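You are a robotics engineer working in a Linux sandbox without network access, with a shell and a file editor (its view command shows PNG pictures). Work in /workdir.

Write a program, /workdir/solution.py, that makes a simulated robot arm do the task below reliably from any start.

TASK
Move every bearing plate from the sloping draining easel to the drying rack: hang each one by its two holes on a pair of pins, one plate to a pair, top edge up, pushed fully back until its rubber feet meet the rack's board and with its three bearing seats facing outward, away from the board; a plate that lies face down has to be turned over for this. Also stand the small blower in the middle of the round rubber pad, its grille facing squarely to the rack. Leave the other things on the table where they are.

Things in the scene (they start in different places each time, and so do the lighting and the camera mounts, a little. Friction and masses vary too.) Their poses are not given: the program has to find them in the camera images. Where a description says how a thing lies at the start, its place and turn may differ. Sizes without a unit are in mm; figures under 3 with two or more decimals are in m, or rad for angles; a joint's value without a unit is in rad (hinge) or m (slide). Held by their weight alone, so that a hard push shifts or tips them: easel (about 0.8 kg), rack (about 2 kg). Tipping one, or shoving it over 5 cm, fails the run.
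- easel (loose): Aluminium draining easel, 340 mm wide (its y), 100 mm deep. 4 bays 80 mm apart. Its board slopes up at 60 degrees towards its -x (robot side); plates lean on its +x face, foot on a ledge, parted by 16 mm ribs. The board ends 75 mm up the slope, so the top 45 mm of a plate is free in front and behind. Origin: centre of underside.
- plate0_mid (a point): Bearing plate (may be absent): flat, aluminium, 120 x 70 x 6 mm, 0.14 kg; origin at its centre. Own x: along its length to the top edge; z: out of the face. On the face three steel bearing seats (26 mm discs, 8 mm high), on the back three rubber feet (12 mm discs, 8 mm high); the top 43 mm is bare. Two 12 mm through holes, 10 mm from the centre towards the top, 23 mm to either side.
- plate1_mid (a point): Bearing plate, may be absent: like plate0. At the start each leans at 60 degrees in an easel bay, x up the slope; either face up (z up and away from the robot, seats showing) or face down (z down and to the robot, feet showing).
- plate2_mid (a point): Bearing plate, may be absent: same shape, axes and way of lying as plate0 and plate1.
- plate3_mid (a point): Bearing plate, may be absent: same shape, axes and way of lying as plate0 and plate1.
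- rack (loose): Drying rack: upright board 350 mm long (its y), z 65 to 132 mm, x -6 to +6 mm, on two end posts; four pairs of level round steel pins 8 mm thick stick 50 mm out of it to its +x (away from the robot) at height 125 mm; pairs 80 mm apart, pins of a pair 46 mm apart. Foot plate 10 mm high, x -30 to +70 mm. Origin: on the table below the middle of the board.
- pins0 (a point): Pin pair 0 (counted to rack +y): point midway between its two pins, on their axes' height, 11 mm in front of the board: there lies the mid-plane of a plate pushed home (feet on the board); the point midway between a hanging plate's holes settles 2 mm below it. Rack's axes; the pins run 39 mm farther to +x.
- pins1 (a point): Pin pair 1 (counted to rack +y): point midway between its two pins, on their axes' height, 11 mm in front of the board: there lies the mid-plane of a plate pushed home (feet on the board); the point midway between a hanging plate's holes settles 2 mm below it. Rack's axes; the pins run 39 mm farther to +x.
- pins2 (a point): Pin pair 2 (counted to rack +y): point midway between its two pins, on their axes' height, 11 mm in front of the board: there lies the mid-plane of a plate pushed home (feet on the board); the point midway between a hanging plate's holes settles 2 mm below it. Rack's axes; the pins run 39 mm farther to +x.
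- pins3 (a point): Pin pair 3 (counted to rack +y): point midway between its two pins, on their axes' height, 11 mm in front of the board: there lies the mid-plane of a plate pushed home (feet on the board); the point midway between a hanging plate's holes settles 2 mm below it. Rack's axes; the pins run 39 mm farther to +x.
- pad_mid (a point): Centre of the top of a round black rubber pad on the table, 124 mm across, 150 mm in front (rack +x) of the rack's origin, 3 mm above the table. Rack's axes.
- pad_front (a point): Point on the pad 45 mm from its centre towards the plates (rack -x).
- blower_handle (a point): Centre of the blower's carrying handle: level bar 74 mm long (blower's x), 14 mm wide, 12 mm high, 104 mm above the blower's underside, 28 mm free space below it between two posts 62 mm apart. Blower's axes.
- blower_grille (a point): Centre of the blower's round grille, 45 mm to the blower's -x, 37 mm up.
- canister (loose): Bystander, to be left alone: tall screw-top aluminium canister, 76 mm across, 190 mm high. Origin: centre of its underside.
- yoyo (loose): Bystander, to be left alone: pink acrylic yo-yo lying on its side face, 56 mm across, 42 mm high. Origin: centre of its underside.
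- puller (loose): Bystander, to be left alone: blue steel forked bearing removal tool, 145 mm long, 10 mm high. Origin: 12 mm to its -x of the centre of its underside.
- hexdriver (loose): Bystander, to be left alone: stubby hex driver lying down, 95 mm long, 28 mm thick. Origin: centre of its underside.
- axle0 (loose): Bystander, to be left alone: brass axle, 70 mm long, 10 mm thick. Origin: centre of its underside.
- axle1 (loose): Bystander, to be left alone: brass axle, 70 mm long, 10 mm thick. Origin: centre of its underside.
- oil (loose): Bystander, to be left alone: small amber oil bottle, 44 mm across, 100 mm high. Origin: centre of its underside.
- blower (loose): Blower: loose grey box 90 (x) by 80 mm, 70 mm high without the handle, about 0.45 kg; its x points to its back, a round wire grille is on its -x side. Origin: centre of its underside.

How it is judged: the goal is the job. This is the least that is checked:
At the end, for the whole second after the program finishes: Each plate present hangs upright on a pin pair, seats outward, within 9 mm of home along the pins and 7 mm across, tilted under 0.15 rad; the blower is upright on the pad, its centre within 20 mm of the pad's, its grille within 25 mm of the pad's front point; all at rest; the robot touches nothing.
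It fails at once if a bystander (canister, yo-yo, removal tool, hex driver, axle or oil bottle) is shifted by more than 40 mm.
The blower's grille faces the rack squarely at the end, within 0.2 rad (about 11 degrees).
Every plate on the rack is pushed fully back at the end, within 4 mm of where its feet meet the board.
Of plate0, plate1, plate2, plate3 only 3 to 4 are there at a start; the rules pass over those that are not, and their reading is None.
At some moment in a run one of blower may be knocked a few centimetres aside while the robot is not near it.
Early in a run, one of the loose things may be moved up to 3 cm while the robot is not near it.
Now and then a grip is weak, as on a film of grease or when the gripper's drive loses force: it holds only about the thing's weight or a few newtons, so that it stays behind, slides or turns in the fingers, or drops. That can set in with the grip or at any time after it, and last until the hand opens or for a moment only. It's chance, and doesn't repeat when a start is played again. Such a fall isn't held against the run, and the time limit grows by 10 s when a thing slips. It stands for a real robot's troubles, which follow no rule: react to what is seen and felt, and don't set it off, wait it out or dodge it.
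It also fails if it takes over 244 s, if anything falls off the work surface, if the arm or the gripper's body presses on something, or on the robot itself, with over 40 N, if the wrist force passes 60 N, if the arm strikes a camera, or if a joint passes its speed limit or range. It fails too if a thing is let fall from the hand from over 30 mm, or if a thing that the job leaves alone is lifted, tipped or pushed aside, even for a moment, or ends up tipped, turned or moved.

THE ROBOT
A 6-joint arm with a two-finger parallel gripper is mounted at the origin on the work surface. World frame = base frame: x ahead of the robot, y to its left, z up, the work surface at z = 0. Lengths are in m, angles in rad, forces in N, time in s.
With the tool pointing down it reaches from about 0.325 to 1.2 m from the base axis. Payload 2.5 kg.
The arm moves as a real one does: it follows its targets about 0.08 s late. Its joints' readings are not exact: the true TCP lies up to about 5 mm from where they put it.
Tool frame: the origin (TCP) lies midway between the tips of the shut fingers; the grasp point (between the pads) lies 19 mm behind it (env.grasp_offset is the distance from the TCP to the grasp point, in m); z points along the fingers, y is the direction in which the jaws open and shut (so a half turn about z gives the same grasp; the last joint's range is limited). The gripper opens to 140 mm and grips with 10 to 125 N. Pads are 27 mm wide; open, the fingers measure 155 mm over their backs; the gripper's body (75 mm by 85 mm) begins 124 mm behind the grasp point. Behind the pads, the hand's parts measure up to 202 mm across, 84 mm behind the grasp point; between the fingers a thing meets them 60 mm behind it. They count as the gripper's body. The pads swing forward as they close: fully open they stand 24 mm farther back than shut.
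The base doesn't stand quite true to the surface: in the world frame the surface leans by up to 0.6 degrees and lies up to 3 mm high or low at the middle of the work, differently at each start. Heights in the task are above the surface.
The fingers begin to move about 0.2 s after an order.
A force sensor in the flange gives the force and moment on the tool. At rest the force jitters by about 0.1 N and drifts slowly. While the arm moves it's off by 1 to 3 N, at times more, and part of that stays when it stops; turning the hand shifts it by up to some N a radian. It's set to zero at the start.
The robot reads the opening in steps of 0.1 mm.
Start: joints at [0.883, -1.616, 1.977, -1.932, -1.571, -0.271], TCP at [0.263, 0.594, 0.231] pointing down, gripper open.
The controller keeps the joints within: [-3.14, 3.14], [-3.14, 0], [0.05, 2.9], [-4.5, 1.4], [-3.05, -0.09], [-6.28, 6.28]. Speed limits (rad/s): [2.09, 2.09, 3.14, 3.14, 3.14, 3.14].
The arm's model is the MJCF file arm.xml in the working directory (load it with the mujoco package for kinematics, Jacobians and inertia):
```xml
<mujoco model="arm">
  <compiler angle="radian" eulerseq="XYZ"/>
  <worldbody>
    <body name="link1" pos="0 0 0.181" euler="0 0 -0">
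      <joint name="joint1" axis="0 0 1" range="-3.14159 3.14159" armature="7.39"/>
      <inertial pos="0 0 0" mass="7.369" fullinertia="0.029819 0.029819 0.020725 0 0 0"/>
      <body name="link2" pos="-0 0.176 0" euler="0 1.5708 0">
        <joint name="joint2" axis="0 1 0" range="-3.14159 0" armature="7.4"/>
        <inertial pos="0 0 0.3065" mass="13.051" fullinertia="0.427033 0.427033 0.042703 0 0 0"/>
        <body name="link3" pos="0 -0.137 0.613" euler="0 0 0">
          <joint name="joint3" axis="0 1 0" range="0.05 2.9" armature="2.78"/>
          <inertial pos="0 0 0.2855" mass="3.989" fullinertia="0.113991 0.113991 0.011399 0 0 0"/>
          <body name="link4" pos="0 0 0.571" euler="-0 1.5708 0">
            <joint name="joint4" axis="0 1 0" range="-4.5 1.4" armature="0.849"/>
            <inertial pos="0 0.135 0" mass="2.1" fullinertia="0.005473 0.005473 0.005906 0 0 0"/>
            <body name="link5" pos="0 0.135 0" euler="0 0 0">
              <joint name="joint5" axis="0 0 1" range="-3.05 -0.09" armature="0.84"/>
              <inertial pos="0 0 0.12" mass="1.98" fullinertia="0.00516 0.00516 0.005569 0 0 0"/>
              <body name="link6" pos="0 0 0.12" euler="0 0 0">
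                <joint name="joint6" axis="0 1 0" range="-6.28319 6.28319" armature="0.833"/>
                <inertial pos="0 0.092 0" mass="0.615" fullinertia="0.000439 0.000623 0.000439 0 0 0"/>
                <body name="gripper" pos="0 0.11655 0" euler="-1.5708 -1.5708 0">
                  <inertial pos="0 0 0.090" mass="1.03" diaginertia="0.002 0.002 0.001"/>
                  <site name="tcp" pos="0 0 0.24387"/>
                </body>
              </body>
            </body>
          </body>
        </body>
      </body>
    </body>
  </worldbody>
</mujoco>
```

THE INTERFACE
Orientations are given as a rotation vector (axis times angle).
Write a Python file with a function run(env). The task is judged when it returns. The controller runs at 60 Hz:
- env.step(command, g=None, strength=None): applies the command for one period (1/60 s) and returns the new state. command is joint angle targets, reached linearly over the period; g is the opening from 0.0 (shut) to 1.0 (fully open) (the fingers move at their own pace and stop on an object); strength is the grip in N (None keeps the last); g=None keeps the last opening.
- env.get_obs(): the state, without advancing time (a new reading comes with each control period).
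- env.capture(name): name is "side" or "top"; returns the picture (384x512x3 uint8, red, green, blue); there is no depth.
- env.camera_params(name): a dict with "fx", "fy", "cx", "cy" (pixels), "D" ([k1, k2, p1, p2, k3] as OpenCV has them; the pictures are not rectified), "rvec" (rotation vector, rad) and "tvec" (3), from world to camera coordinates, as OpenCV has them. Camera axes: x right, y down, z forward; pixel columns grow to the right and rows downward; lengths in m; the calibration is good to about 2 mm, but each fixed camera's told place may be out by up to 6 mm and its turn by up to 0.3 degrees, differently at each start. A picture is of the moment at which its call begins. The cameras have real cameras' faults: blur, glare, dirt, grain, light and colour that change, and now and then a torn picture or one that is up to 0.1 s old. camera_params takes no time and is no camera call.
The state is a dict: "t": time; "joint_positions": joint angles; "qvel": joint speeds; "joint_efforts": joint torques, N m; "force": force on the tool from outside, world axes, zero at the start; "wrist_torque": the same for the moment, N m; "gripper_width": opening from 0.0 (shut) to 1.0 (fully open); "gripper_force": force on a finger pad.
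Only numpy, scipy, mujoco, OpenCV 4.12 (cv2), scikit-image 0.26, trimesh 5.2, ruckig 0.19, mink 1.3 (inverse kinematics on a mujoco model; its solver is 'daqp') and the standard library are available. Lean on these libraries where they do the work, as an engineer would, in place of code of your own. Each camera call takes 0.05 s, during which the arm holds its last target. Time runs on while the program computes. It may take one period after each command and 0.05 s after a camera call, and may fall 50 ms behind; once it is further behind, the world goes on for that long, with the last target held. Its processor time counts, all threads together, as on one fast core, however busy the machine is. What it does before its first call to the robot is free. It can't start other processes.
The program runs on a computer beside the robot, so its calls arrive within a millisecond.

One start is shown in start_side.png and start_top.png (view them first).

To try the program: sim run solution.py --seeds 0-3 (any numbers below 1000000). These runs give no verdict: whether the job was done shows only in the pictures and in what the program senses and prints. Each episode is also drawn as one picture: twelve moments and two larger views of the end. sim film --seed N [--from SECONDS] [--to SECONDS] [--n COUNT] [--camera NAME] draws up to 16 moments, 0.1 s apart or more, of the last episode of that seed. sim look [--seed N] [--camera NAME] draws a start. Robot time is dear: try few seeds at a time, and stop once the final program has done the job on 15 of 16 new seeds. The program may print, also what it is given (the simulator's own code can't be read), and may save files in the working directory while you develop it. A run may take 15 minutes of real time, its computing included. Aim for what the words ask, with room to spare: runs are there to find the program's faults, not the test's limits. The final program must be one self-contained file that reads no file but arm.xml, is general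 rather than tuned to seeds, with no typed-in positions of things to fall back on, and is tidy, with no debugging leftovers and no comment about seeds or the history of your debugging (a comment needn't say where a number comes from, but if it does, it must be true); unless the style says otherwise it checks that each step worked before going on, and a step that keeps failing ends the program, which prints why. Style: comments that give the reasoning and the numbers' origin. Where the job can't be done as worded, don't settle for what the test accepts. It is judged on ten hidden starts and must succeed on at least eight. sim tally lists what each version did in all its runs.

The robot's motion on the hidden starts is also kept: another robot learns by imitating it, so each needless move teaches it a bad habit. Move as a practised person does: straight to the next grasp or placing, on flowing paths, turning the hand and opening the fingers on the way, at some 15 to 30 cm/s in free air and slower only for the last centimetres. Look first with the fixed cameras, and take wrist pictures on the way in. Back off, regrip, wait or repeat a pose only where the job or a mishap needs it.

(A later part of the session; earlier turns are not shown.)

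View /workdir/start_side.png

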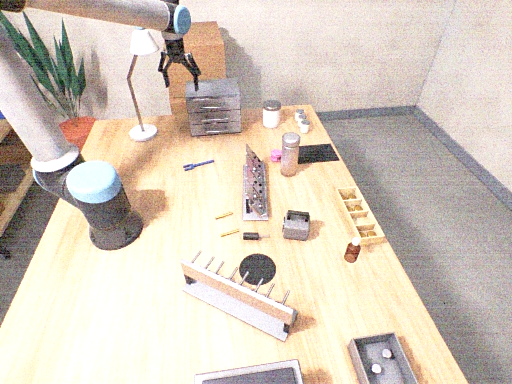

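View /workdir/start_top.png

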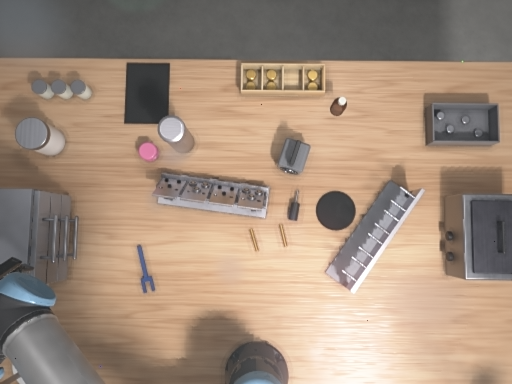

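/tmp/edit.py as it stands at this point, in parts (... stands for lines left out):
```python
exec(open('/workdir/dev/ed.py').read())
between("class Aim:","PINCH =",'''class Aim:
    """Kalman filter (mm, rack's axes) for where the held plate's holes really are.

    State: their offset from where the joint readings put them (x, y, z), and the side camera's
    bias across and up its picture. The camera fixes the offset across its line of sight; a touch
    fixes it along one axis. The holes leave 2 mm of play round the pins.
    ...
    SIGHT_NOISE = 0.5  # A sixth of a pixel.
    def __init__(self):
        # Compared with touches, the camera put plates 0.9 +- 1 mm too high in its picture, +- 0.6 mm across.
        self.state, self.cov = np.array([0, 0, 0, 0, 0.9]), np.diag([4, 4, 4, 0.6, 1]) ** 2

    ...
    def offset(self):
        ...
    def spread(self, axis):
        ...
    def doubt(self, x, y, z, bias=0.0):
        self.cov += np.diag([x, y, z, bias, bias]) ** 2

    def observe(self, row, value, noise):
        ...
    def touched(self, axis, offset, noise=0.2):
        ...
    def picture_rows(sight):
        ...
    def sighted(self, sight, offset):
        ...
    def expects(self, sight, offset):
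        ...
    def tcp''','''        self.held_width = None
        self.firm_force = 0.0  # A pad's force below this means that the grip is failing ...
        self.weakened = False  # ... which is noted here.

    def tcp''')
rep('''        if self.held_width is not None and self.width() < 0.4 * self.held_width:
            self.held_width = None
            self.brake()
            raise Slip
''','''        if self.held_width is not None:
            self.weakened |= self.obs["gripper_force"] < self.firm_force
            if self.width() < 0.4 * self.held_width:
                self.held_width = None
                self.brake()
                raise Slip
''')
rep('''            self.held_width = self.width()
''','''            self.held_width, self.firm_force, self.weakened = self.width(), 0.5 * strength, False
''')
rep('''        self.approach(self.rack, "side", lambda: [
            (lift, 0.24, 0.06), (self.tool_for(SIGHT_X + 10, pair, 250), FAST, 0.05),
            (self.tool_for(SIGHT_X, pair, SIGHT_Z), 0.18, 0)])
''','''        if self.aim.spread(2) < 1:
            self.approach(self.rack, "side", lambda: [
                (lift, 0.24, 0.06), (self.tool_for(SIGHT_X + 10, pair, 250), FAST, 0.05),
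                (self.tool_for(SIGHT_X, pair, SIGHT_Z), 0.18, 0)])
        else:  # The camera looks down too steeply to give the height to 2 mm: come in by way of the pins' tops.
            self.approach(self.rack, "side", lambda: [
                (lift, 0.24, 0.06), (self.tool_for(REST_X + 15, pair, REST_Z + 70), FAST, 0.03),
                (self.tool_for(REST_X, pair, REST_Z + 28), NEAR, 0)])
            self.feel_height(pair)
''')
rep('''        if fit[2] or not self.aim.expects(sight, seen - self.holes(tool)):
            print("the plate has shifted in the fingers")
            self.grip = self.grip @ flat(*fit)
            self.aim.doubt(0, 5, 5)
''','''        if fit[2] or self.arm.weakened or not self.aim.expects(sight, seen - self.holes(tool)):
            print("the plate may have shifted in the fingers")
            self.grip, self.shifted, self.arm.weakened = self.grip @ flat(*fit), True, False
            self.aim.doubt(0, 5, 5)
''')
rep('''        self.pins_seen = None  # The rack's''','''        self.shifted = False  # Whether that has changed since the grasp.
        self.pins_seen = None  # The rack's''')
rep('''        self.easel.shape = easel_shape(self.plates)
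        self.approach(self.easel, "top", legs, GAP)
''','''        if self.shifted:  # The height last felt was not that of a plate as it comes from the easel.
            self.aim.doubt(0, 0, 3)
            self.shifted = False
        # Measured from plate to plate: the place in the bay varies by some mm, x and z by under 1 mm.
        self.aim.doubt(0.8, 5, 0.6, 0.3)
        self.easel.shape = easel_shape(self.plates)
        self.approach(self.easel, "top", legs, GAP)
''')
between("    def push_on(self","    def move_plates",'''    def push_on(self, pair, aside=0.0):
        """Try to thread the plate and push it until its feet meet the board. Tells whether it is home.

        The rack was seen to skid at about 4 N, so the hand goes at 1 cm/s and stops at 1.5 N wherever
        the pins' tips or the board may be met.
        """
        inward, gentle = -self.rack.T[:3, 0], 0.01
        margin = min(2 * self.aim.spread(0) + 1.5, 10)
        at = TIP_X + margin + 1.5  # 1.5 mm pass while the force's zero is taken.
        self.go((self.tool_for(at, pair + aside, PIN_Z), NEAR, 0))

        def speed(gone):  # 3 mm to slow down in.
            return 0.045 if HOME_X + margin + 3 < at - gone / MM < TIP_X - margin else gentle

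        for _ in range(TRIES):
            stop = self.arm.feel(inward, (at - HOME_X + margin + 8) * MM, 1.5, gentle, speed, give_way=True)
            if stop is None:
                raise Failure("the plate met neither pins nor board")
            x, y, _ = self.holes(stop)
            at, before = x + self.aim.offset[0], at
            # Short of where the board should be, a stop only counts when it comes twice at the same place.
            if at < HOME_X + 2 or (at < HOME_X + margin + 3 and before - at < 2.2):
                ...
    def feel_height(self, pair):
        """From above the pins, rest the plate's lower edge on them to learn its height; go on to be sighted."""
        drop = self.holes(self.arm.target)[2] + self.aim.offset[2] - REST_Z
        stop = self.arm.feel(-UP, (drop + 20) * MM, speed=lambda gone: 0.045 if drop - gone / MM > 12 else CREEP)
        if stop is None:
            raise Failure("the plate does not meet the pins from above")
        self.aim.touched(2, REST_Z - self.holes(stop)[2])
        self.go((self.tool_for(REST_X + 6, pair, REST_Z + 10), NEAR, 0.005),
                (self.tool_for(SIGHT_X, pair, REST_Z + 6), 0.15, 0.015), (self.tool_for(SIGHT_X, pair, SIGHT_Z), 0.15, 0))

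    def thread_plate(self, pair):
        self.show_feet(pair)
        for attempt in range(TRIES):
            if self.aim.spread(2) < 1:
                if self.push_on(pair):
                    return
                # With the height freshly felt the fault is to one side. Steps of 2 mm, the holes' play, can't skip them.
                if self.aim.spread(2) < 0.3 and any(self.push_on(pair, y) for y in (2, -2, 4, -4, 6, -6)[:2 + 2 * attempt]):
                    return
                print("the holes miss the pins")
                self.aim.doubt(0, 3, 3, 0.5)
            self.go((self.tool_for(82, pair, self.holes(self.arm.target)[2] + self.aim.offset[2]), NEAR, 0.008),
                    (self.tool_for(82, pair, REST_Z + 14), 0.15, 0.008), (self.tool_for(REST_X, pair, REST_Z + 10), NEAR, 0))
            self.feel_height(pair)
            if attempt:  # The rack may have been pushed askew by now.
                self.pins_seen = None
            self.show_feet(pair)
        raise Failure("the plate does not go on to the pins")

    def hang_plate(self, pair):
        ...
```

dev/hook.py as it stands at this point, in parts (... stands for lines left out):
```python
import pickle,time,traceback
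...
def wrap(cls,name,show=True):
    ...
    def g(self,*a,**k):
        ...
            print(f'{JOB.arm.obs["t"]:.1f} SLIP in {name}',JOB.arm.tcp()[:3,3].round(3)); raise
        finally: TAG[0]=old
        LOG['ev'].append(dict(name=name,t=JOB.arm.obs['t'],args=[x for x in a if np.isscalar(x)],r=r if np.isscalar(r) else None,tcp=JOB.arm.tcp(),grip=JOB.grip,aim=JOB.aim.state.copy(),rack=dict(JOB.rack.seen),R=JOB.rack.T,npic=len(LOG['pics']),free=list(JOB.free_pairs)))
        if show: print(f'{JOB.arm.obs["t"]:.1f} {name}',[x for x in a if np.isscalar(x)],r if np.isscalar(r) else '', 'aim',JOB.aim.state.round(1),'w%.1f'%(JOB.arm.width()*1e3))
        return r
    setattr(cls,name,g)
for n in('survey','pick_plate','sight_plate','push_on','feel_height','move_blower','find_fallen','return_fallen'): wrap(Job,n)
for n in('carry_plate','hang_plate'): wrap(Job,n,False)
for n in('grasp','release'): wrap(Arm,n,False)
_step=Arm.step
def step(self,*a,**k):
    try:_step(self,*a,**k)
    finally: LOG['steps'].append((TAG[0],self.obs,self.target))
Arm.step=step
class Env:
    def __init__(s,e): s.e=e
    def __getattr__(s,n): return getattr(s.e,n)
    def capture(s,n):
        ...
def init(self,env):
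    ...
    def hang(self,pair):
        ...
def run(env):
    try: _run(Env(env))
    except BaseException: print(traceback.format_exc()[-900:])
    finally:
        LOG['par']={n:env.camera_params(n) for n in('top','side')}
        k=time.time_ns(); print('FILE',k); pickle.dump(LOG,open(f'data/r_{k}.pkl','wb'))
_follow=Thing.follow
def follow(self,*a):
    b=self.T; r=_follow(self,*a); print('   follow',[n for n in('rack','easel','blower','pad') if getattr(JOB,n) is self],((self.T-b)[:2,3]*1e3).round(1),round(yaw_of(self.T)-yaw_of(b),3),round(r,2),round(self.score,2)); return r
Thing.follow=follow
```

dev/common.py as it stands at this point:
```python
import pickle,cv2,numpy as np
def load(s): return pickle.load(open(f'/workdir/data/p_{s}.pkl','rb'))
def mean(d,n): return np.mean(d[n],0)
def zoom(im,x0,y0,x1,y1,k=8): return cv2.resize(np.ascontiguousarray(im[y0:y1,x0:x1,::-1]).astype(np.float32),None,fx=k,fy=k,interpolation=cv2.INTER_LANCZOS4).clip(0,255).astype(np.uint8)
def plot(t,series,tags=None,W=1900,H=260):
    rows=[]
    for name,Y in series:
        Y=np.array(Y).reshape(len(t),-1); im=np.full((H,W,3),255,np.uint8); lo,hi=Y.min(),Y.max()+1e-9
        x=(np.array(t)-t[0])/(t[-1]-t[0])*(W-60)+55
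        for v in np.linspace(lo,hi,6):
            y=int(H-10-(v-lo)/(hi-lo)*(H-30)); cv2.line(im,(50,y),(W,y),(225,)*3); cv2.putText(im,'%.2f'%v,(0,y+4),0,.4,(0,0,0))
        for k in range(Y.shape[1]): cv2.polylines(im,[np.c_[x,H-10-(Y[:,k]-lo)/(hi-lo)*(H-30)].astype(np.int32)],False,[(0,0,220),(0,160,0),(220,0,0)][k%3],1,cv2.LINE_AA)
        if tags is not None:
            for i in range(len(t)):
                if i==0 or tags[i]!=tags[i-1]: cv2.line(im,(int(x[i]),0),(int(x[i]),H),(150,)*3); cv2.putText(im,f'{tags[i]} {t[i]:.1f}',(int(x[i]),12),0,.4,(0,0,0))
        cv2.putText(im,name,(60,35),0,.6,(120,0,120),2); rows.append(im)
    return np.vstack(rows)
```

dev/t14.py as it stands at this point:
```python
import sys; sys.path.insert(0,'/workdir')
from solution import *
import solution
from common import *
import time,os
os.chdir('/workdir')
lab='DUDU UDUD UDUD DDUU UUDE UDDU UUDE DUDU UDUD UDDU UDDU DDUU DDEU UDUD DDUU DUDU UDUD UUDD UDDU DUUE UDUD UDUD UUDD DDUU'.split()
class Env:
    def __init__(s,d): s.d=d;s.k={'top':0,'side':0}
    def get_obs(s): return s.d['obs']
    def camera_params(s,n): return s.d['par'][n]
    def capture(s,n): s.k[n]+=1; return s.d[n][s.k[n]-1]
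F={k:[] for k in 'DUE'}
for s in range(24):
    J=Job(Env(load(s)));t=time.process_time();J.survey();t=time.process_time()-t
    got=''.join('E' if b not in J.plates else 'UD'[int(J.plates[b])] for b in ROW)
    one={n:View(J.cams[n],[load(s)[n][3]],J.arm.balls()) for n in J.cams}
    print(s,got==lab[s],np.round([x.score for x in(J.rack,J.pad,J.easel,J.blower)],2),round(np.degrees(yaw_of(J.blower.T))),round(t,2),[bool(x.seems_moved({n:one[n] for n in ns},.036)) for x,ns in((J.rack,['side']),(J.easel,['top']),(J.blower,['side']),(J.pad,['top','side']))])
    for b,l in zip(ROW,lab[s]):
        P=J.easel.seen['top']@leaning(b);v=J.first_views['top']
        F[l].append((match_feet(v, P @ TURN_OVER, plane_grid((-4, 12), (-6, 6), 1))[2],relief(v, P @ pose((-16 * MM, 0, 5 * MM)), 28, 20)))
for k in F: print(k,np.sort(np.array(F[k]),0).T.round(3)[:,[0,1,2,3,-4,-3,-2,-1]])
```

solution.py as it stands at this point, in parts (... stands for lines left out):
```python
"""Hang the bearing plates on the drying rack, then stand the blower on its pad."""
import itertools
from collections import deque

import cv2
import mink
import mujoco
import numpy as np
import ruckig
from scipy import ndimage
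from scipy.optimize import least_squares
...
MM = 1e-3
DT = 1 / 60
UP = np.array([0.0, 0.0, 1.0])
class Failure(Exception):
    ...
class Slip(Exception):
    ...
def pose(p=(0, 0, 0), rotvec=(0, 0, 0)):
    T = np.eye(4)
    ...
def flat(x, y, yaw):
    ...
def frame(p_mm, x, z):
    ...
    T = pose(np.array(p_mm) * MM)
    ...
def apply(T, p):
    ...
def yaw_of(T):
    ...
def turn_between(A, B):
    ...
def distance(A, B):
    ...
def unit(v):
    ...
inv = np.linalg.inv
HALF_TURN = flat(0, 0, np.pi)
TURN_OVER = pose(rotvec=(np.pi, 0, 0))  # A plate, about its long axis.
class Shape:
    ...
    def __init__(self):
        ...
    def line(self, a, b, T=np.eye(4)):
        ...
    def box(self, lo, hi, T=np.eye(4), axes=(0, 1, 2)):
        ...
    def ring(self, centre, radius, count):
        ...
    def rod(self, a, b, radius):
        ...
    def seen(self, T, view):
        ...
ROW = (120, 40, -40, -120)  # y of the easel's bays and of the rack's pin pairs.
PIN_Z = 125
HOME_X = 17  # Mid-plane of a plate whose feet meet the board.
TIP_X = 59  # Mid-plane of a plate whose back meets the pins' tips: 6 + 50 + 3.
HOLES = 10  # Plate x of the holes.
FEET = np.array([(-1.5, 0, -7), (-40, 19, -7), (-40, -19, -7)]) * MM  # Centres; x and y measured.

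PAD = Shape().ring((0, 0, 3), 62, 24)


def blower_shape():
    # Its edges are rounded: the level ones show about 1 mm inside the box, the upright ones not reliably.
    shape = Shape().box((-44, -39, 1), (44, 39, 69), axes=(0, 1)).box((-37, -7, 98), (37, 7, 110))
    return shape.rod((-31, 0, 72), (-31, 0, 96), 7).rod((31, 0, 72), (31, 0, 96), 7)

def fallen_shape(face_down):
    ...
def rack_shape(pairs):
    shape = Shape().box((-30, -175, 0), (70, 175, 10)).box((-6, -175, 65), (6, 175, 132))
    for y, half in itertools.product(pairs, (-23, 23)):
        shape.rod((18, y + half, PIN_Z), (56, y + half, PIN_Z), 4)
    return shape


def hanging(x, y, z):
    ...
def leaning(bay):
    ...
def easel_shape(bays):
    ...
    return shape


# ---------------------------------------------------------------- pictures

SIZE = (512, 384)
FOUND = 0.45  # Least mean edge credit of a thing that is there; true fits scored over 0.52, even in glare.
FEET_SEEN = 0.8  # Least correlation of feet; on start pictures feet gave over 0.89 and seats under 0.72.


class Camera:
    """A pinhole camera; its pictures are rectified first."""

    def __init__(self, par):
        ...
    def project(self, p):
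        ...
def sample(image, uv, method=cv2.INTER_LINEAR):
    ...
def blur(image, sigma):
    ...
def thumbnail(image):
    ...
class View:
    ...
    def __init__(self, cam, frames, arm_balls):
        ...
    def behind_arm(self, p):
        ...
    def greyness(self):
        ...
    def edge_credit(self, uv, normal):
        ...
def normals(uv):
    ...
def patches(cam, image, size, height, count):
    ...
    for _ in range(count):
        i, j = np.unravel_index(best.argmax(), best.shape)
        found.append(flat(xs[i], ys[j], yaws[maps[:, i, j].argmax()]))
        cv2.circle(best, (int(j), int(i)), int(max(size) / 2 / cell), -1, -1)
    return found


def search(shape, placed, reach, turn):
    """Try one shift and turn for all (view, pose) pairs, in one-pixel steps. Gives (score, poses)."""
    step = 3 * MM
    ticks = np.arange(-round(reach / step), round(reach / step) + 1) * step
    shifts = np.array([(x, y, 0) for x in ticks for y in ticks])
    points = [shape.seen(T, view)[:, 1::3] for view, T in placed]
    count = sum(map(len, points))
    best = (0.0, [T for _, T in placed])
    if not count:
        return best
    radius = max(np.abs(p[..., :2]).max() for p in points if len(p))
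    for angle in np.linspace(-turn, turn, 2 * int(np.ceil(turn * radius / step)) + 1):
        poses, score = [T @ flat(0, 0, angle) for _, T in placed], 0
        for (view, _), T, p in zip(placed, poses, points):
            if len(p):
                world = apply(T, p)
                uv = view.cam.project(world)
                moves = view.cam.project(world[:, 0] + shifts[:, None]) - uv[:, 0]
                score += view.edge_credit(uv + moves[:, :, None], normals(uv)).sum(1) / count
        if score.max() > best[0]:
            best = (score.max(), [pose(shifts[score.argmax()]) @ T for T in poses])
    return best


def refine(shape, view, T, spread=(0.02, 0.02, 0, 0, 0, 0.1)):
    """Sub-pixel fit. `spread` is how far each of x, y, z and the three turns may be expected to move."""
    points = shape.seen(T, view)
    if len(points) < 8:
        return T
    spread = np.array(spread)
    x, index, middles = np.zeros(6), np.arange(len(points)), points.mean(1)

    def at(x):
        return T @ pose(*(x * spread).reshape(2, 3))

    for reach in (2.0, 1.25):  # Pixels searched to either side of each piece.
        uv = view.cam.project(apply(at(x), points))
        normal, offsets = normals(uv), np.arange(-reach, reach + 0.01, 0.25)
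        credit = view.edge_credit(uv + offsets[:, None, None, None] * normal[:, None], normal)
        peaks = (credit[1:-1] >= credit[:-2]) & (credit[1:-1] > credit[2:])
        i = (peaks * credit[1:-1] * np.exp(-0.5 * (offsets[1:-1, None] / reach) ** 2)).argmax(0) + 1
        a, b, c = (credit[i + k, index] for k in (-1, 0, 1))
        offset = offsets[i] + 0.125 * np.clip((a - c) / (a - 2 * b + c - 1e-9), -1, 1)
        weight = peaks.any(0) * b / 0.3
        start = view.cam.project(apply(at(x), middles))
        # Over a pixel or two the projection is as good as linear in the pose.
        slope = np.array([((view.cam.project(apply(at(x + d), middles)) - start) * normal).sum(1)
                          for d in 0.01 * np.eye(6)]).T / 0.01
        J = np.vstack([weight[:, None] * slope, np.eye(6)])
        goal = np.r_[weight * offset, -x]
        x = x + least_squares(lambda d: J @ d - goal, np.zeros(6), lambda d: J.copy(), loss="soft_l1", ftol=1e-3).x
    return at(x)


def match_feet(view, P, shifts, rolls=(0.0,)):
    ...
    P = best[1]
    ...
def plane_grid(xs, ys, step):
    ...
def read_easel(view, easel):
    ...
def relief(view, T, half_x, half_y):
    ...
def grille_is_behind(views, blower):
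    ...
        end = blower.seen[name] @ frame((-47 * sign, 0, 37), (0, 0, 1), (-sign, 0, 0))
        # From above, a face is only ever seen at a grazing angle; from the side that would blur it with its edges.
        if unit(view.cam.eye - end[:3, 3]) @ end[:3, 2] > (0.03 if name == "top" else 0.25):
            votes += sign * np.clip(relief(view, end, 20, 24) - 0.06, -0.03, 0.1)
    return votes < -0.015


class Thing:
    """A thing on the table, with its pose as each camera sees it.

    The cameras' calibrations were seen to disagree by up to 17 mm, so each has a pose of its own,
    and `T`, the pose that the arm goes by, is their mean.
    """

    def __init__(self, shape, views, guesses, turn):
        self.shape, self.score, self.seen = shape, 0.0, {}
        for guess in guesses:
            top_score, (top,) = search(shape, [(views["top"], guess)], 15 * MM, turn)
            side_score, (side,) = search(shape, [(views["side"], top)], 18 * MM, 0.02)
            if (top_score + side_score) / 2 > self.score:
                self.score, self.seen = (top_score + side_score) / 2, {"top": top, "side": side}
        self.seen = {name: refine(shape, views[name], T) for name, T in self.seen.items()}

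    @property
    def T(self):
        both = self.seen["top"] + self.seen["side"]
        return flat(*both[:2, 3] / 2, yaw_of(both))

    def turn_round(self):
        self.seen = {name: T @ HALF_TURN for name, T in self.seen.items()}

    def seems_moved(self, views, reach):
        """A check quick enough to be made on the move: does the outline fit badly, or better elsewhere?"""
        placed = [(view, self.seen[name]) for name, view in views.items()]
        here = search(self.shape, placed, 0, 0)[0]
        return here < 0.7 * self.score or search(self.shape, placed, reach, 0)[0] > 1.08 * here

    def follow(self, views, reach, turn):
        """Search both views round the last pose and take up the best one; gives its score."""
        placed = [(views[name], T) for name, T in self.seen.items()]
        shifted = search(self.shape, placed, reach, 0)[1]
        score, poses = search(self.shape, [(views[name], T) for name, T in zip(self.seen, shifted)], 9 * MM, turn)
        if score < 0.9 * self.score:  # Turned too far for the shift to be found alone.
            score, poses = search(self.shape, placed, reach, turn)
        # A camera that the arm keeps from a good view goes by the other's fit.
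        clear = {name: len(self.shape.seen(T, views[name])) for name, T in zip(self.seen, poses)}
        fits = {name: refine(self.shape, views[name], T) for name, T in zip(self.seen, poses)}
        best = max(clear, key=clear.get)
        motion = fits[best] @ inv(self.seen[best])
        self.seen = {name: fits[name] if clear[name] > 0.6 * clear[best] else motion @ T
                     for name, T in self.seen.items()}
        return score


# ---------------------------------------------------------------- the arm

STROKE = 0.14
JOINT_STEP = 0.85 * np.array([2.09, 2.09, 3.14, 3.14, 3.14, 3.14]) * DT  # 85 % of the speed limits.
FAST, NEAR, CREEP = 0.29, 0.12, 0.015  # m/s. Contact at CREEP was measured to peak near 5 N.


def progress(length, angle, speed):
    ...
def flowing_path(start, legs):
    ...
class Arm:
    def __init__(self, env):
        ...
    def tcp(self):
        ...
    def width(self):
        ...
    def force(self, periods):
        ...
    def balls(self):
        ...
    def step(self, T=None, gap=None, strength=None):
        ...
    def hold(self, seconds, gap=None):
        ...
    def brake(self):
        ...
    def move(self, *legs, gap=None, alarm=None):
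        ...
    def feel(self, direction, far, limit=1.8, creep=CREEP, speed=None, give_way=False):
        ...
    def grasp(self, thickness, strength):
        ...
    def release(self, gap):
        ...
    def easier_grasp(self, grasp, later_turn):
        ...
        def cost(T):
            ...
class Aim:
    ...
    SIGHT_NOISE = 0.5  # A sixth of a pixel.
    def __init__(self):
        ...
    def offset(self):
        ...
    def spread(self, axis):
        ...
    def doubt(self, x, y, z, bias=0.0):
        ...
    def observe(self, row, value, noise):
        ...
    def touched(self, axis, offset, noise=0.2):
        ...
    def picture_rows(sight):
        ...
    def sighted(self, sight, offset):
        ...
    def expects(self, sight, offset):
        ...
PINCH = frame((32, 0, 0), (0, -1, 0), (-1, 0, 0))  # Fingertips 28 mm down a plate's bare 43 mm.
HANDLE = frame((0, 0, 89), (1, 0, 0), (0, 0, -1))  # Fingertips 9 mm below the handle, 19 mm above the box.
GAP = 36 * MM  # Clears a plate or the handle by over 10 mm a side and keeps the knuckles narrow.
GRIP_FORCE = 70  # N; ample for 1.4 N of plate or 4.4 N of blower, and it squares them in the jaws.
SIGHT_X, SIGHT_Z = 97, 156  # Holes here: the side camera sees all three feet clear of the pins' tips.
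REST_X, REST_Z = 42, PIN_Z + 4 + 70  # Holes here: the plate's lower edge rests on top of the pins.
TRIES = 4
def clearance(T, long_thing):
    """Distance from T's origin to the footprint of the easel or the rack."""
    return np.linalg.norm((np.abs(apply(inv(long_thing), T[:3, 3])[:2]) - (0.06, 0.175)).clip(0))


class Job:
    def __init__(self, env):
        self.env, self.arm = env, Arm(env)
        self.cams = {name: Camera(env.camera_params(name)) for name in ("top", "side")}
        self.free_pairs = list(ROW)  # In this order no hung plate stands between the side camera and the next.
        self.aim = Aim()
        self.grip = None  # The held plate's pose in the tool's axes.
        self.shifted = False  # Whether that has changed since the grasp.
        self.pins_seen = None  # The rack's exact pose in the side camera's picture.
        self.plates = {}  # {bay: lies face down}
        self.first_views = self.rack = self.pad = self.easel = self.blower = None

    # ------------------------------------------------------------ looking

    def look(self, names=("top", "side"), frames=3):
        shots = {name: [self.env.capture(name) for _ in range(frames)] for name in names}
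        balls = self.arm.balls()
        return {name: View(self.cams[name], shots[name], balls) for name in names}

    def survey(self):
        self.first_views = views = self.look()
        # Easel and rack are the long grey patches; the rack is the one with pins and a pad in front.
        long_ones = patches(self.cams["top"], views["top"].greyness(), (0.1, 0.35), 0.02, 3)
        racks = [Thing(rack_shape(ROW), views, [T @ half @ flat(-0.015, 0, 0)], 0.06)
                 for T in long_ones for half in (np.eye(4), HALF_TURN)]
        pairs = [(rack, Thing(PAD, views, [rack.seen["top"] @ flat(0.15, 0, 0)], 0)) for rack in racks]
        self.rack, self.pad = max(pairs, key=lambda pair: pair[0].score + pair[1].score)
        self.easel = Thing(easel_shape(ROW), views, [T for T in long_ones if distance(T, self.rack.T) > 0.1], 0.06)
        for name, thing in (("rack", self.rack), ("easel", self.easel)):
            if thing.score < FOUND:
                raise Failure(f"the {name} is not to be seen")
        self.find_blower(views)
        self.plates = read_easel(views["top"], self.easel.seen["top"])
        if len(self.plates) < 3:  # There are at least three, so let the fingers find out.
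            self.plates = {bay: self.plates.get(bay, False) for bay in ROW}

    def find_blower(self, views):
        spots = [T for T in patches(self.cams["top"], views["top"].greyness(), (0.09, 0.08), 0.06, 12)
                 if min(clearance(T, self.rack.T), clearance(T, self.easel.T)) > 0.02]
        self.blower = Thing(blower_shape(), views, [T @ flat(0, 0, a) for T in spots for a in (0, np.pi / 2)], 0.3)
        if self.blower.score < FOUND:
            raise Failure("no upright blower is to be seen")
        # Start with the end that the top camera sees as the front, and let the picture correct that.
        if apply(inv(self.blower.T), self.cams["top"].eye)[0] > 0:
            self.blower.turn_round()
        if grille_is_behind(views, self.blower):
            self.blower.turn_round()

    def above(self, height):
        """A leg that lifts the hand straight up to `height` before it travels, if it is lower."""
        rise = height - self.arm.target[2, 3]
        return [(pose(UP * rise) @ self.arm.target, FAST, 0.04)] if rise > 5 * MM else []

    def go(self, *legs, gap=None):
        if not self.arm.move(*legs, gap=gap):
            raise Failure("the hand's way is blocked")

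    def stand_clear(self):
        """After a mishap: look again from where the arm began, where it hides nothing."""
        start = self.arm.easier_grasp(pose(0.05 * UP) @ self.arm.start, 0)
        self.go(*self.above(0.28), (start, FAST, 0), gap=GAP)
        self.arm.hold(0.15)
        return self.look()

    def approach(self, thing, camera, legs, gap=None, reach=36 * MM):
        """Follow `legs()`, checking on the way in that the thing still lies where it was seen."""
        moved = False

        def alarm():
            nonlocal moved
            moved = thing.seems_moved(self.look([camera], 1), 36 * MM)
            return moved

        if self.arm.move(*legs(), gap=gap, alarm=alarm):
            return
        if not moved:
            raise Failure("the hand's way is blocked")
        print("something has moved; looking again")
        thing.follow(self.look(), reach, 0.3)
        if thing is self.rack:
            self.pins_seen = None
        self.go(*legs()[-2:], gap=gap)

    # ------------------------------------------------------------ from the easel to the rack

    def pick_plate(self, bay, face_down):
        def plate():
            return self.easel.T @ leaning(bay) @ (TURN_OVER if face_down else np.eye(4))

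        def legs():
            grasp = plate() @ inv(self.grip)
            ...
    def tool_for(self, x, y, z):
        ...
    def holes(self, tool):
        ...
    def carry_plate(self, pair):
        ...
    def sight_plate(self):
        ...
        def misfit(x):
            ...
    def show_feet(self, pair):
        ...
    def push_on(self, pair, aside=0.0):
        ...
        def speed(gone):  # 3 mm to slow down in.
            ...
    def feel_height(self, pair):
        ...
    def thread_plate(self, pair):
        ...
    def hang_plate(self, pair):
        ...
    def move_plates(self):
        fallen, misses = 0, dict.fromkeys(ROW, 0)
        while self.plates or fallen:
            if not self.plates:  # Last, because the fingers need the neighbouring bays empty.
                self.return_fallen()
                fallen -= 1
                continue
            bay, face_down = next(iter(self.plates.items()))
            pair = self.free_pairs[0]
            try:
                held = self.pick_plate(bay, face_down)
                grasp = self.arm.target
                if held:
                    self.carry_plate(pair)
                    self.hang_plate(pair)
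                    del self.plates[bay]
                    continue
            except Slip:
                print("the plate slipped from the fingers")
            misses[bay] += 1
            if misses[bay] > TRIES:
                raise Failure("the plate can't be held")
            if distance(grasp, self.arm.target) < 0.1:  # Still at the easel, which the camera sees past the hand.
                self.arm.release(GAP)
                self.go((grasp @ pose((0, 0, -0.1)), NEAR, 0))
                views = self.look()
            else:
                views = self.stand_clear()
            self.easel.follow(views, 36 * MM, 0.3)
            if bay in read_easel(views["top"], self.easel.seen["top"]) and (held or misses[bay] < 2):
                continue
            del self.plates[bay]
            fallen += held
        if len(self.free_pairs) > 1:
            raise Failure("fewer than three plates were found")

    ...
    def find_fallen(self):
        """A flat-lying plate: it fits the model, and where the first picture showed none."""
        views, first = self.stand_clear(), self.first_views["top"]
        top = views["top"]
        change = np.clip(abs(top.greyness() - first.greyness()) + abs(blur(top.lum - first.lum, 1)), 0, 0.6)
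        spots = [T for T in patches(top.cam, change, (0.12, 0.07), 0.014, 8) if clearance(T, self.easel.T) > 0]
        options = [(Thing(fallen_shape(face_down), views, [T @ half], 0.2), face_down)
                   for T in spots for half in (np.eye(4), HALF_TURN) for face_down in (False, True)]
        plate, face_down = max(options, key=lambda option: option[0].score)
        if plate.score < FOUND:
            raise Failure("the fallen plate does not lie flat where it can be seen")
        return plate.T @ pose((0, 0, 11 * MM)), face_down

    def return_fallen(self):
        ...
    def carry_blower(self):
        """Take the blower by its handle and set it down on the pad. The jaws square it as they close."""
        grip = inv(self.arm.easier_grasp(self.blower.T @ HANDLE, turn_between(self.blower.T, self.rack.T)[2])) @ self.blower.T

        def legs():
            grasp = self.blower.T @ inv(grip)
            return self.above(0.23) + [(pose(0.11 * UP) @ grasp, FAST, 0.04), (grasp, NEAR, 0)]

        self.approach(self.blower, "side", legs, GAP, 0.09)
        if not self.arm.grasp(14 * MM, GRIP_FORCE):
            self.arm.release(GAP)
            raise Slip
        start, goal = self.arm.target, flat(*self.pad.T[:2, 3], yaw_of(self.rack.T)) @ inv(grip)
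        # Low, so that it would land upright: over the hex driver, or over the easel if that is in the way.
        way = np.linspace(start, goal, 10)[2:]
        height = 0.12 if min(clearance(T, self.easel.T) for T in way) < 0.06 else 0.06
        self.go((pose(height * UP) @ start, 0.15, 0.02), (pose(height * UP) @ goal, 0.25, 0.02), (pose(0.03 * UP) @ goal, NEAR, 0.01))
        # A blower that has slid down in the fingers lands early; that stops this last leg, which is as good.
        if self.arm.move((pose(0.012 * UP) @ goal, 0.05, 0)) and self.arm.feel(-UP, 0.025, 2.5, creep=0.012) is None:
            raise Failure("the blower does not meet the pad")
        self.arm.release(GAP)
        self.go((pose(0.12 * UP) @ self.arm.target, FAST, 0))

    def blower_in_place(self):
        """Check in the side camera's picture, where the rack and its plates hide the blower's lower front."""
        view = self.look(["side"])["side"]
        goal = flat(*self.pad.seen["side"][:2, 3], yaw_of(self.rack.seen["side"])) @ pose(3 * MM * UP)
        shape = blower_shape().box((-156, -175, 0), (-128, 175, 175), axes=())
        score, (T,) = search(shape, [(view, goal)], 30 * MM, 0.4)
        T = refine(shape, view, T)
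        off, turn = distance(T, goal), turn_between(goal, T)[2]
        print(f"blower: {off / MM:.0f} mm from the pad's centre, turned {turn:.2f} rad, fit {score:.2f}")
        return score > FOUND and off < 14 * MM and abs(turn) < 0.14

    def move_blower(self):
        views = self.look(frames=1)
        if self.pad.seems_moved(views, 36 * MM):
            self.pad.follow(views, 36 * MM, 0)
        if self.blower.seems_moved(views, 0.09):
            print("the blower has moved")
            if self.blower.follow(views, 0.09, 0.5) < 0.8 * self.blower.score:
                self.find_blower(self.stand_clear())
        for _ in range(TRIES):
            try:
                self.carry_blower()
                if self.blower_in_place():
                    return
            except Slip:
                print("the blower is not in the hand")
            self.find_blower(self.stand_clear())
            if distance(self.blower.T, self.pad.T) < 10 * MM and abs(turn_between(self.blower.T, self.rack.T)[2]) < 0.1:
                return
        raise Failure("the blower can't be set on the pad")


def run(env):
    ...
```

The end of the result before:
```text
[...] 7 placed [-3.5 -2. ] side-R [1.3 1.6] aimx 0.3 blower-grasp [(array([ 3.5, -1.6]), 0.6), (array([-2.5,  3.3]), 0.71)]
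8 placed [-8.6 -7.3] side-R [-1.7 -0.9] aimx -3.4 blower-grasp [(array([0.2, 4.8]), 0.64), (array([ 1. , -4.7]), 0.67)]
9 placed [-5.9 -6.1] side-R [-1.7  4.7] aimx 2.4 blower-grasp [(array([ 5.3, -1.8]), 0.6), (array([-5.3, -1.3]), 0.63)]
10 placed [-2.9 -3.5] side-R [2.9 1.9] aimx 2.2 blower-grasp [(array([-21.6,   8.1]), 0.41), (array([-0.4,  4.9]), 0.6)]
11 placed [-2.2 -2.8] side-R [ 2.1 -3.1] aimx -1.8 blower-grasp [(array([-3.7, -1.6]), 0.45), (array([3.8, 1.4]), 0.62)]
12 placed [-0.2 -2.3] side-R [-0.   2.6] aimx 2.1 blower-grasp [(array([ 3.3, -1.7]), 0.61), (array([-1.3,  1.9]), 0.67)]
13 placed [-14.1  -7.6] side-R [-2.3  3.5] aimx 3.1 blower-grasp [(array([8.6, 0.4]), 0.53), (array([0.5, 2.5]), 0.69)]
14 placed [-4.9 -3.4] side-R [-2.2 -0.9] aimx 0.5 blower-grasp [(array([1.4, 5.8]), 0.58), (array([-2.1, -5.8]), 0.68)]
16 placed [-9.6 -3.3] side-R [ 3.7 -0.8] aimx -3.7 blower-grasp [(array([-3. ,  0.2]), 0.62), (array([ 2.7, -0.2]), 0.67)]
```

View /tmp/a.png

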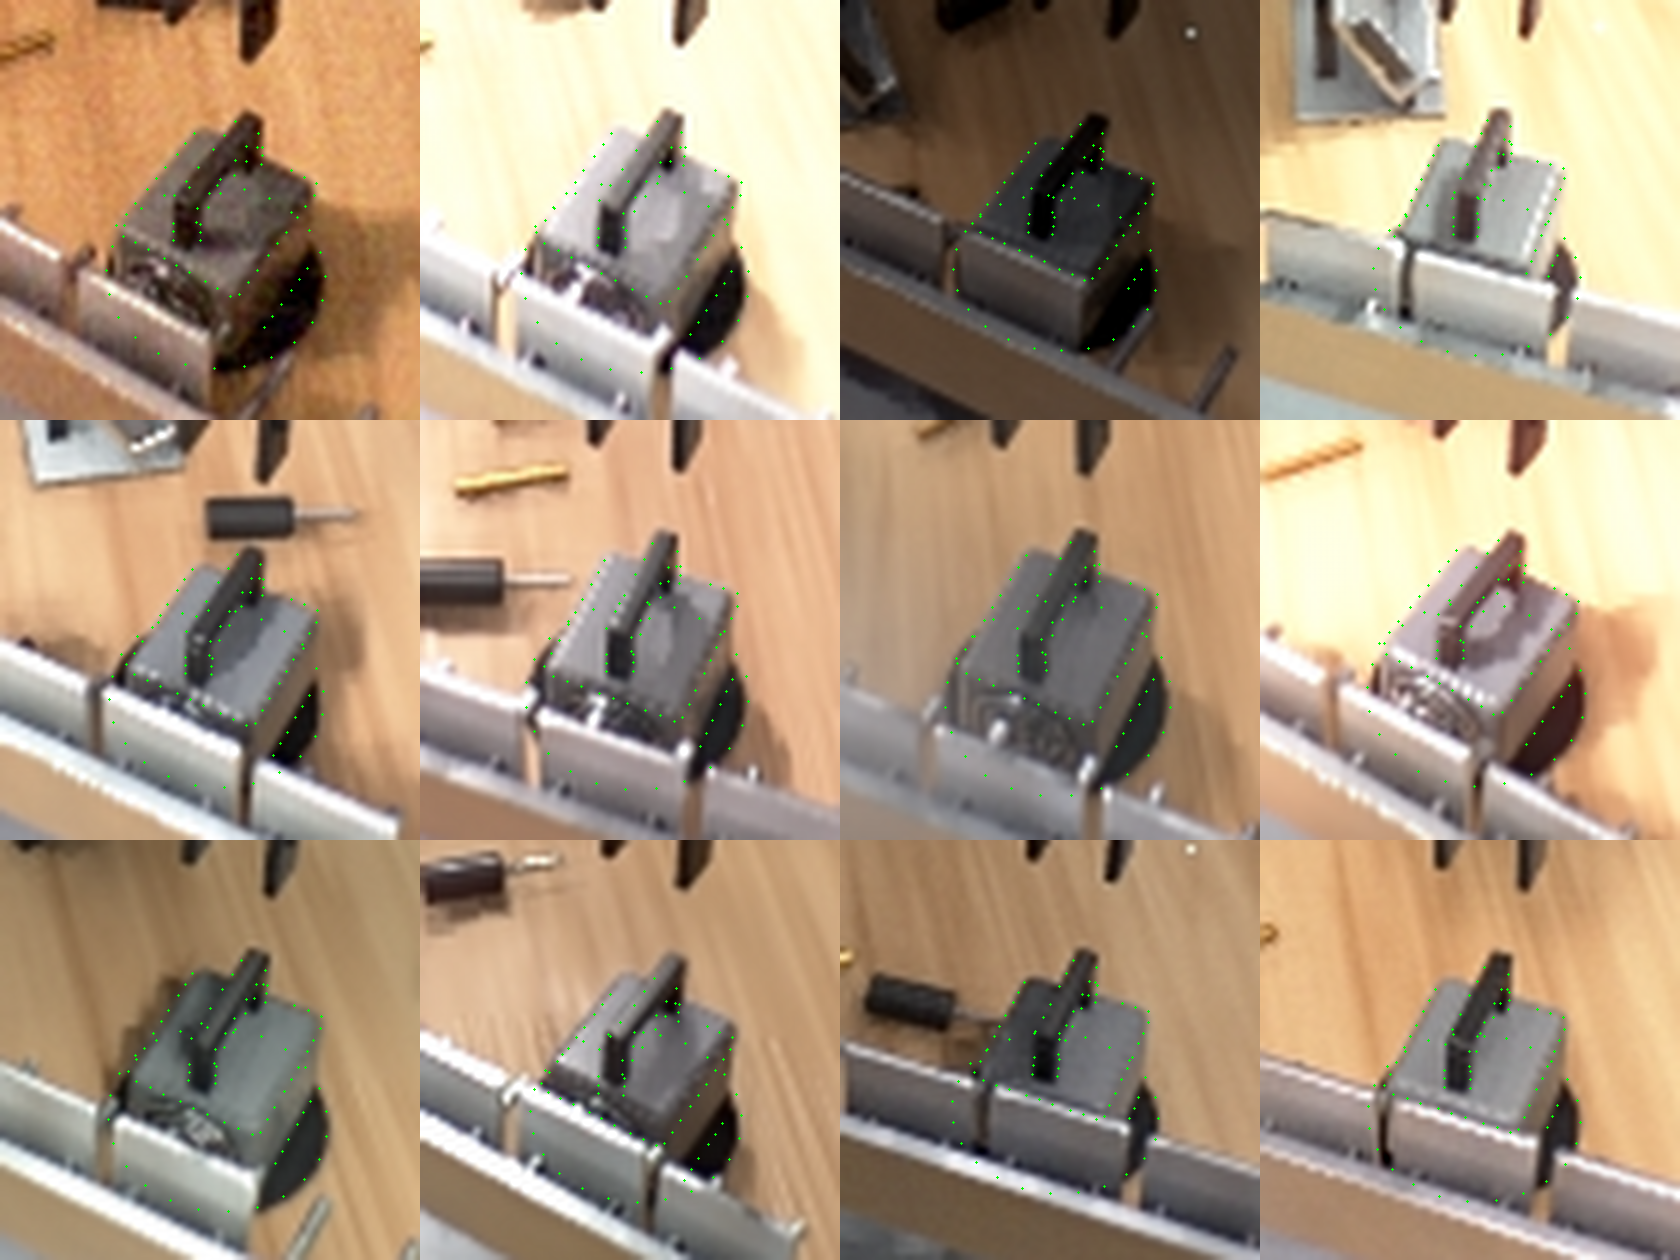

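```bash
cd /workdir; cat > /tmp/edit.py <<'E'
exec(open('/workdir/dev/ed.py').read())
rep("import itertools\n","import copy\nimport itertools\n")
rep("PAD = Shape().ring((0, 0, 3), 62, 24)\n","PAD = flat(0.15, 0, 0)  # In the rack's axes; it was seen to move with the rack.\n")
rep('''    shape = Shape().box((-30, -175, 0), (70, 175, 10)).box((-6, -175, 65), (6, 175, 132))
''','''    shape = Shape().box((-30, -175, 0), (70, 175, 10)).box((-6, -175, 65), (6, 175, 132), axes=(0, 2))
    for x, z in ((-6, 65), (6, 132), (-6, 130)):  # The rear top edge is bevelled and shows 2 mm lower.
        shape.line((x, -175, z), (x, 175, z))
    shape.ring((150, 0, 3), 62, 24)
''')
between("        racks = [Thing(","        self.easel = Thing(",'''        self.rack = Thing(rack_shape(ROW), views, [T @ half @ flat(-0.015, 0, 0) for T in long_ones
                                                   for half in (np.eye(4), HALF_TURN)], 0.06)
''')
between("class Thing:","# ---------------------------------------------------------------- the arm",'''class Thing:
    """A thing on the table, with its pose as each camera sees it.

    The cameras' calibrations were seen to disagree by up to 17 mm, so each has a pose of its own,
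    and `T`, the pose that the arm goes by, is their mean.
    """

    def __init__(self, shape, views, guesses, turn):
        """Take the guess that fits best, each being searched within 15 mm and `turn`."""
        self.shape, self.score, self.scores, self.seen = shape, 0.0, {}, {}
        for guess in guesses:
            top_score, top = search(shape, views["top"], guess, 15 * MM, turn)
            side_score, side = search(shape, views["side"], top, 18 * MM, 0.02)
            if (top_score + side_score) / 2 > self.score:
                self.score = (top_score + side_score) / 2
                self.scores, self.seen = {"top": top_score, "side": side_score}, {"top": top, "side": side}
        self.seen = {name: refine(shape, views[name], T) for name, T in self.seen.items()}

    @property
    def T(self):
        both = self.seen["top"] + self.seen["side"]
        return flat(*both[:2, 3] / 2, yaw_of(both))

    def turn_round(self):
        self.seen = {name: T @ HALF_TURN for name, T in self.seen.items()}

    def seems_moved(self, name, view):
        """A check quick enough to be made on the move: does the outline fit badly, or better nearby?"""
        here = search(self.shape, view, self.seen[name], 0, 0)[0]
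        nearby = search(self.shape, view, self.seen[name], 36 * MM, 0)[0]
        return 0 < here < 0.7 * self.scores[name] or nearby > 1.08 * here

    def follow(self, name, view, reach, turn):
        """Find the thing again in one camera's view and move both poses with it. Tells whether it was found."""
        score, T = search(self.shape, view, search(self.shape, view, self.seen[name], reach, 0)[1], 9 * MM, turn)
        if score < 0.85 * self.scores[name]:  # Turned too far for the shift to be found alone.
            score, T = search(self.shape, view, self.seen[name], reach, turn)
        if score < 0.75 * self.scores[name]:
            return False
        motion = refine(self.shape, view, T) @ inv(self.seen[name])
        self.seen = {camera: motion @ seen for camera, seen in self.seen.items()}
        return True


''')
between("def search(shape","def refine(",'''def search(shape, view, T, reach, turn):
    """Try all shifts within `reach` and turns within `turn`, in steps of a pixel. Gives (mean credit, pose)."""
    step = 3 * MM
    ticks = np.arange(-round(reach / step), round(reach / step) + 1) * step
    shifts = np.array([(x, y, 0) for x in ticks for y in ticks])
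    points, best = shape.seen(T, view)[:, 1::3], (0.0, T)
    if len(points) < FEW_PIECES:
        return best
    for angle in np.linspace(-turn, turn, 2 * int(np.ceil(turn * np.abs(points[..., :2]).max() / step)) + 1):
        turned = T @ flat(0, 0, angle)
        world = apply(turned, points)
        uv = view.cam.project(world)
        moves = view.cam.project(world[:, 0] + shifts[:, None]) - uv[:, 0]
        score = view.edge_credit(uv + moves[:, :, None], normals(uv)).mean(1)
        if score.max() > best[0]:
            best = (score.max(), pose(shifts[score.argmax()]) @ turned)
    return best


''')
rep("if len(points) < 8:","if len(points) < FEW_PIECES:")
rep("FEET_SEEN = 0.8","FEW_PIECES = 10  # With fewer edge pieces in sight, a fit says nothing.\nFEET_SEEN = 0.8")
rep("self.first_views = self.rack = self.pad = self.easel","self.first_view = self.rack = self.easel")
rep("        self.first_views = views = self.look()\n","        views = self.look()\n        self.first_view = views[\"top\"]\n")
rep('self.stand_clear(), self.first_views["top"]','self.stand_clear(), self.first_view')
between("    def approach(self","    # ------------------------------------------------------------ from the easel",'''    def approach(self, thing, camera, legs, gap=None, reach=36 * MM):
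        """Follow `legs()`, checking on the way in that the thing still lies where it was seen."""
        moved = False

        def alarm():
            nonlocal moved
            moved = thing.seems_moved(camera, self.look([camera], 1)[camera])
            return moved

        if self.arm.move(*legs(), gap=gap, alarm=alarm):
            return
        if not moved:
            raise Failure("the hand's way is blocked")
        print("something seems to have moved; looking again")
        before = thing.T
        thing.follow(camera, self.look([camera])[camera], reach, 0.3)
        if thing is self.rack:
            self.pins_seen = None
        # After a shift of more than the fingers' clearance, line up afresh before going in.
        self.go(*legs()[-2 if distance(before, thing.T) > 8 * MM else -1:], gap=gap)

''')
rep('''            self.weakened |= self.obs["gripper_force"] < self.firm_force
''','''            firm, self.firm = self.firm, self.obs["gripper_force"] > self.firm_force
            self.weakened |= firm != self.firm
''')
rep('''        self.firm_force = 0.0  # A pad's force below this means that the grip is failing ...
        self.weakened = False  # ... which is noted here.
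''','''        self.firm_force, self.firm = 0.0, True  # The pads' force of a sound grip, and whether they have it.
        self.weakened = False  # Set when they lose or regain it: the thing may have slid then.
''')
rep('''self.held_width, self.firm_force, self.weakened = self.width(), 0.5 * strength, False''','''self.held_width, self.firm_force, self.firm, self.weakened = self.width(), 0.5 * strength, True, False''')
rep('''        self.aim.touched(2, REST_Z - self.holes(stop)[2])
''','''        self.aim.touched(2, REST_Z - self.holes(stop)[2])
        self.shifted, self.arm.weakened = self.shifted or self.arm.weakened, False
''')
between("        if self.shifted:  # The height","        # Measured from plate",'''        if self.shifted:  # What was learned from that plate doesn't hold for one as it comes from the easel.
            self.aim, self.shifted = self.aim_before, False
        self.aim_before = copy.copy(self.aim)
''')
rep("self.cov += np.diag([x, y, z, bias, bias]) ** 2","self.cov = self.cov + np.diag([x, y, z, bias, bias]) ** 2")
rep("        self.aim = Aim()\n","        self.aim = self.aim_before = Aim()\n")
rep("put plates 0.9 +- 1 mm too high","put plates 1 +- 0.7 mm too high"); rep("np.array([0, 0, 0, 0, 0.9]), np.diag([4, 4, 4, 0.6, 1]) ** 2","np.array([0, 0, 0, 0, 1.0]), np.diag([4, 4, 4, 0.6, 0.7]) ** 2")
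rep('''                if self.push_on(pair):
                    return
                # With the height freshly felt the fault is to one side. Steps of 2 mm, the holes' play, can't skip them.
                if self.aim.spread(2) < 0.3 and any(self.push_on(pair, y) for y in (2, -2, 4, -4, 6, -6)[:2 + 2 * attempt]):
                    return
''','''                aimed = self.aim.offset[1]
                if self.push_on(pair):
                    return
                # With the height freshly felt the fault is to one side, likely the one that meeting the tips
                # has moved the estimate to. Steps of 2 mm, the holes' play, can't pass over them.
                steps = np.array([2, -2, 4, -4, 6, -6][:2 + 2 * attempt]) * (1 if self.aim.offset[1] < aimed else -1)
                if self.aim.spread(2) < 0.3 and any(self.push_on(pair, y) for y in steps):
                    return
''')
rep("self.easel.follow(views, 36 * MM, 0.3)",'self.easel.follow("top", views["top"], 36 * MM, 0.3)')
rep("flat(*self.pad.T[:2, 3], yaw_of(self.rack.T)) @ inv(grip)","self.rack.T @ PAD @ inv(grip)")
rep('''flat(*self.pad.seen["side"][:2, 3], yaw_of(self.rack.seen["side"])) @ pose(3 * MM * UP)''','''self.rack.seen["side"] @ PAD @ pose(3 * MM * UP)''')
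rep("(-128, 175, 175), axes=())","(-125, 175, 190), axes=())")
rep("score, (T,) = search(shape, [(view, goal)], 30 * MM, 0.4)","score, T = search(shape, view, goal, 30 * MM, 0.4)")
between('        views = self.look(frames=1)','        for _ in range(TRIES):\n            try:\n                self.carry_blower','''        view = self.look(["top"])["top"]  # The arm, still at the rack, hides it from the side.
        if self.blower.seems_moved("top", view) and not self.blower.follow("top", view, 0.1, 0.5):
            self.find_blower(self.stand_clear())
''')
rep("distance(self.blower.T, self.pad.T)","distance(self.blower.T, self.rack.T @ PAD)")
save()
E
python /tmp/edit.py
python - <<'E'
s=open('/workdir/dev/hook.py').read()
s=s[:s.index('_follow=Thing')]+'''_follow=Thing.follow
def follow(self,*a):
    b=self.T; r=_follow(self,*a); print('   follow',[n for n in('rack','easel','blower') if getattr(JOB,n) is self],((self.T-b)[:2,3]*1e3).round(1),round(yaw_of(self.T)-yaw_of(b),3),r); return r
Thing.follow=follow
_run0=_run
def _run(env):
    _run0(env); J=JOB; TAG[0]='verdict'; print('END t',round(J.arm.obs['t'],1))
    J.arm.held_width=None
    V=J.stand_clear(); v=V['top']; R=refine(rack_shape([]),v,J.rack.seen['top'])
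    g=R@PAD@pose((0,0,.003)); B=refine(blower_shape(),v,search(blower_shape(),v,g,.03,.3)[1]); d=inv(g)@B
    print('VERDICT blower',(d[:2,3]*1e3).round(1),round(yaw_of(d),3))
'''
open('/workdir/dev/hook.py','w').write(s)
E
sed -i "s/J.rack,J.pad,J.easel/J.rack,J.easel/; s/x.seems_moved({n:one\[n\] for n in ns},.036)/x.seems_moved(ns[0],one[ns[0]])/; s/(J.pad,\['top','side'\])/(J.blower,['top'])/; s/J.first_views\['top'\]/J.first_view/" dev/t14.py; (cd dev; OMP_NUM_THREADS=1 python t14.py | awk '{printf "%s ; ", $0} NR%2==0{print ""}')
cat > dev/drop.py <<'E'
# Fault injection: let go of the second plate at some point of its carry.
_astep=Arm.step; ST=dict(n=0,carry=0,done=False)
_carry=Job.carry_plate
def carry(self,pair):
    ST['carry']+=1; ST['n']=0; _carry(self,pair)
Job.carry_plate=carry
def astep(self,T=None,gap=None,strength=None):
    if TAG[0]=='carry_plate' and ST['carry']==2 and not ST['done']:
        ST['n']+=1; when=[1,20,45,75,100,125,150,175][int(abs(self.env.camera_params('top')['tvec'][0])*1e6)%8]
        if ST['n']==when: print('INJECT',when); ST['open']=0
    if 'open' in ST and not ST['done']:
        ST['open']+=1; gap=.009 if ST['open']<16 else 0.0; ST['done']=ST['open']>=16
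    _astep(self,T,gap,strength)
Arm.step=astep
E
python - <<'E'
import pickle
for s in range(24): print(s,[1,20,45,75,100,125,150,175][int(abs(pickle.load(open(f'/workdir/data/p_{s}.pkl','rb'))['par']['top']['tvec'][0])*1e6)%8],end='; ')
E
```

```text
0 True [0.72 0.63 0.58] -19 0.8 [False, False, False, False] ; 1 True [0.72 0.67 0.69] -19 0.78 [False, False, False, False] ; 
2 True [0.69 0.69 0.64] 33 0.84 [False, False, False, False] ; 3 True [0.7  0.7  0.66] -14 0.77 [False, False, False, False] ; 
4 True [0.73 0.65 0.65] 33 0.79 [False, False, False, False] ; 5 True [0.65 0.65 0.62] -26 0.87 [False, False, False, False] ; 
6 True [0.74 0.66 0.69] 8 0.82 [False, False, False, False] ; 7 True [0.69 0.66 0.65] -33 0.8 [False, False, False, False] ; 
8 True [0.73 0.65 0.67] -18 0.8 [False, False, False, False] ; 9 True [0.68 0.62 0.62] 17 0.95 [False, False, False, False] ; 
10 True [0.66 0.69 0.64] -6 0.84 [False, False, False, False] ; 11 True [0.59 0.59 0.56] -31 0.86 [False, False, False, False] ; 
12 True [0.7  0.64 0.63] 23 0.83 [False, False, False, False] ; 13 True [0.71 0.7  0.61] 24 0.87 [False, False, False, False] ; 
14 True [0.71 0.68 0.63] 21 0.85 [False, False, False, False] ; 15 True [0.71 0.6  0.58] 11 0.82 [False, False, False, False] ; 
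16 True [0.71 0.65 0.65] 21 0.77 [False, False, False, False] ; 17 True [0.7  0.71 0.63] 31 0.92 [False, False, False, False] ; 
18 True [0.69 0.62 0.62] 46 0.88 [False, False, False, False] ; 19 True [0.72 0.63 0.63] -9 0.84 [False, False, False, False] ; 
20 True [0.73 0.61 0.63] 4 0.95 [False, False, False, False] ; 21 True [0.69 0.64 0.63] 39 0.78 [False, False, False, False] ; 
22 True [0.66 0.7  0.67] -43 0.82 [False, False, False, False] ; 23 True [0.71 0.68 0.62] 15 0.79 [False, False, False, False] ; 
D [[0.893 0.919 0.919 0.929 0.96  0.962 0.963 0.966] ;  [0.059 0.135 0.137 0.138 0.26  0.285 0.384 0.437]] ; 
U [[-0.095  0.074  0.094  0.124  0.629  0.672  0.672  0.718] ;  [ 0.069  0.083  0.095  0.095  0.205  0.218  0.231  0.237]] ; 
E [[0.296 0.344 0.38  0.462 0.296 0.344 0.38  0.462] ;  [0.012 0.016 0.02  0.028 0.012 0.016 0.02  0.028]] ; 
0 20; 1 1; 2 100; 3 20; 4 100; 5 75; 6 1; 7 100; 8 1; 9 20; 10 75; 11 75; 12 125; 13 100; 14 75; 15 125; 16 125; 17 100; 18 100; 19 20; 20 175; 21 1; 22 75; 23 125;
```

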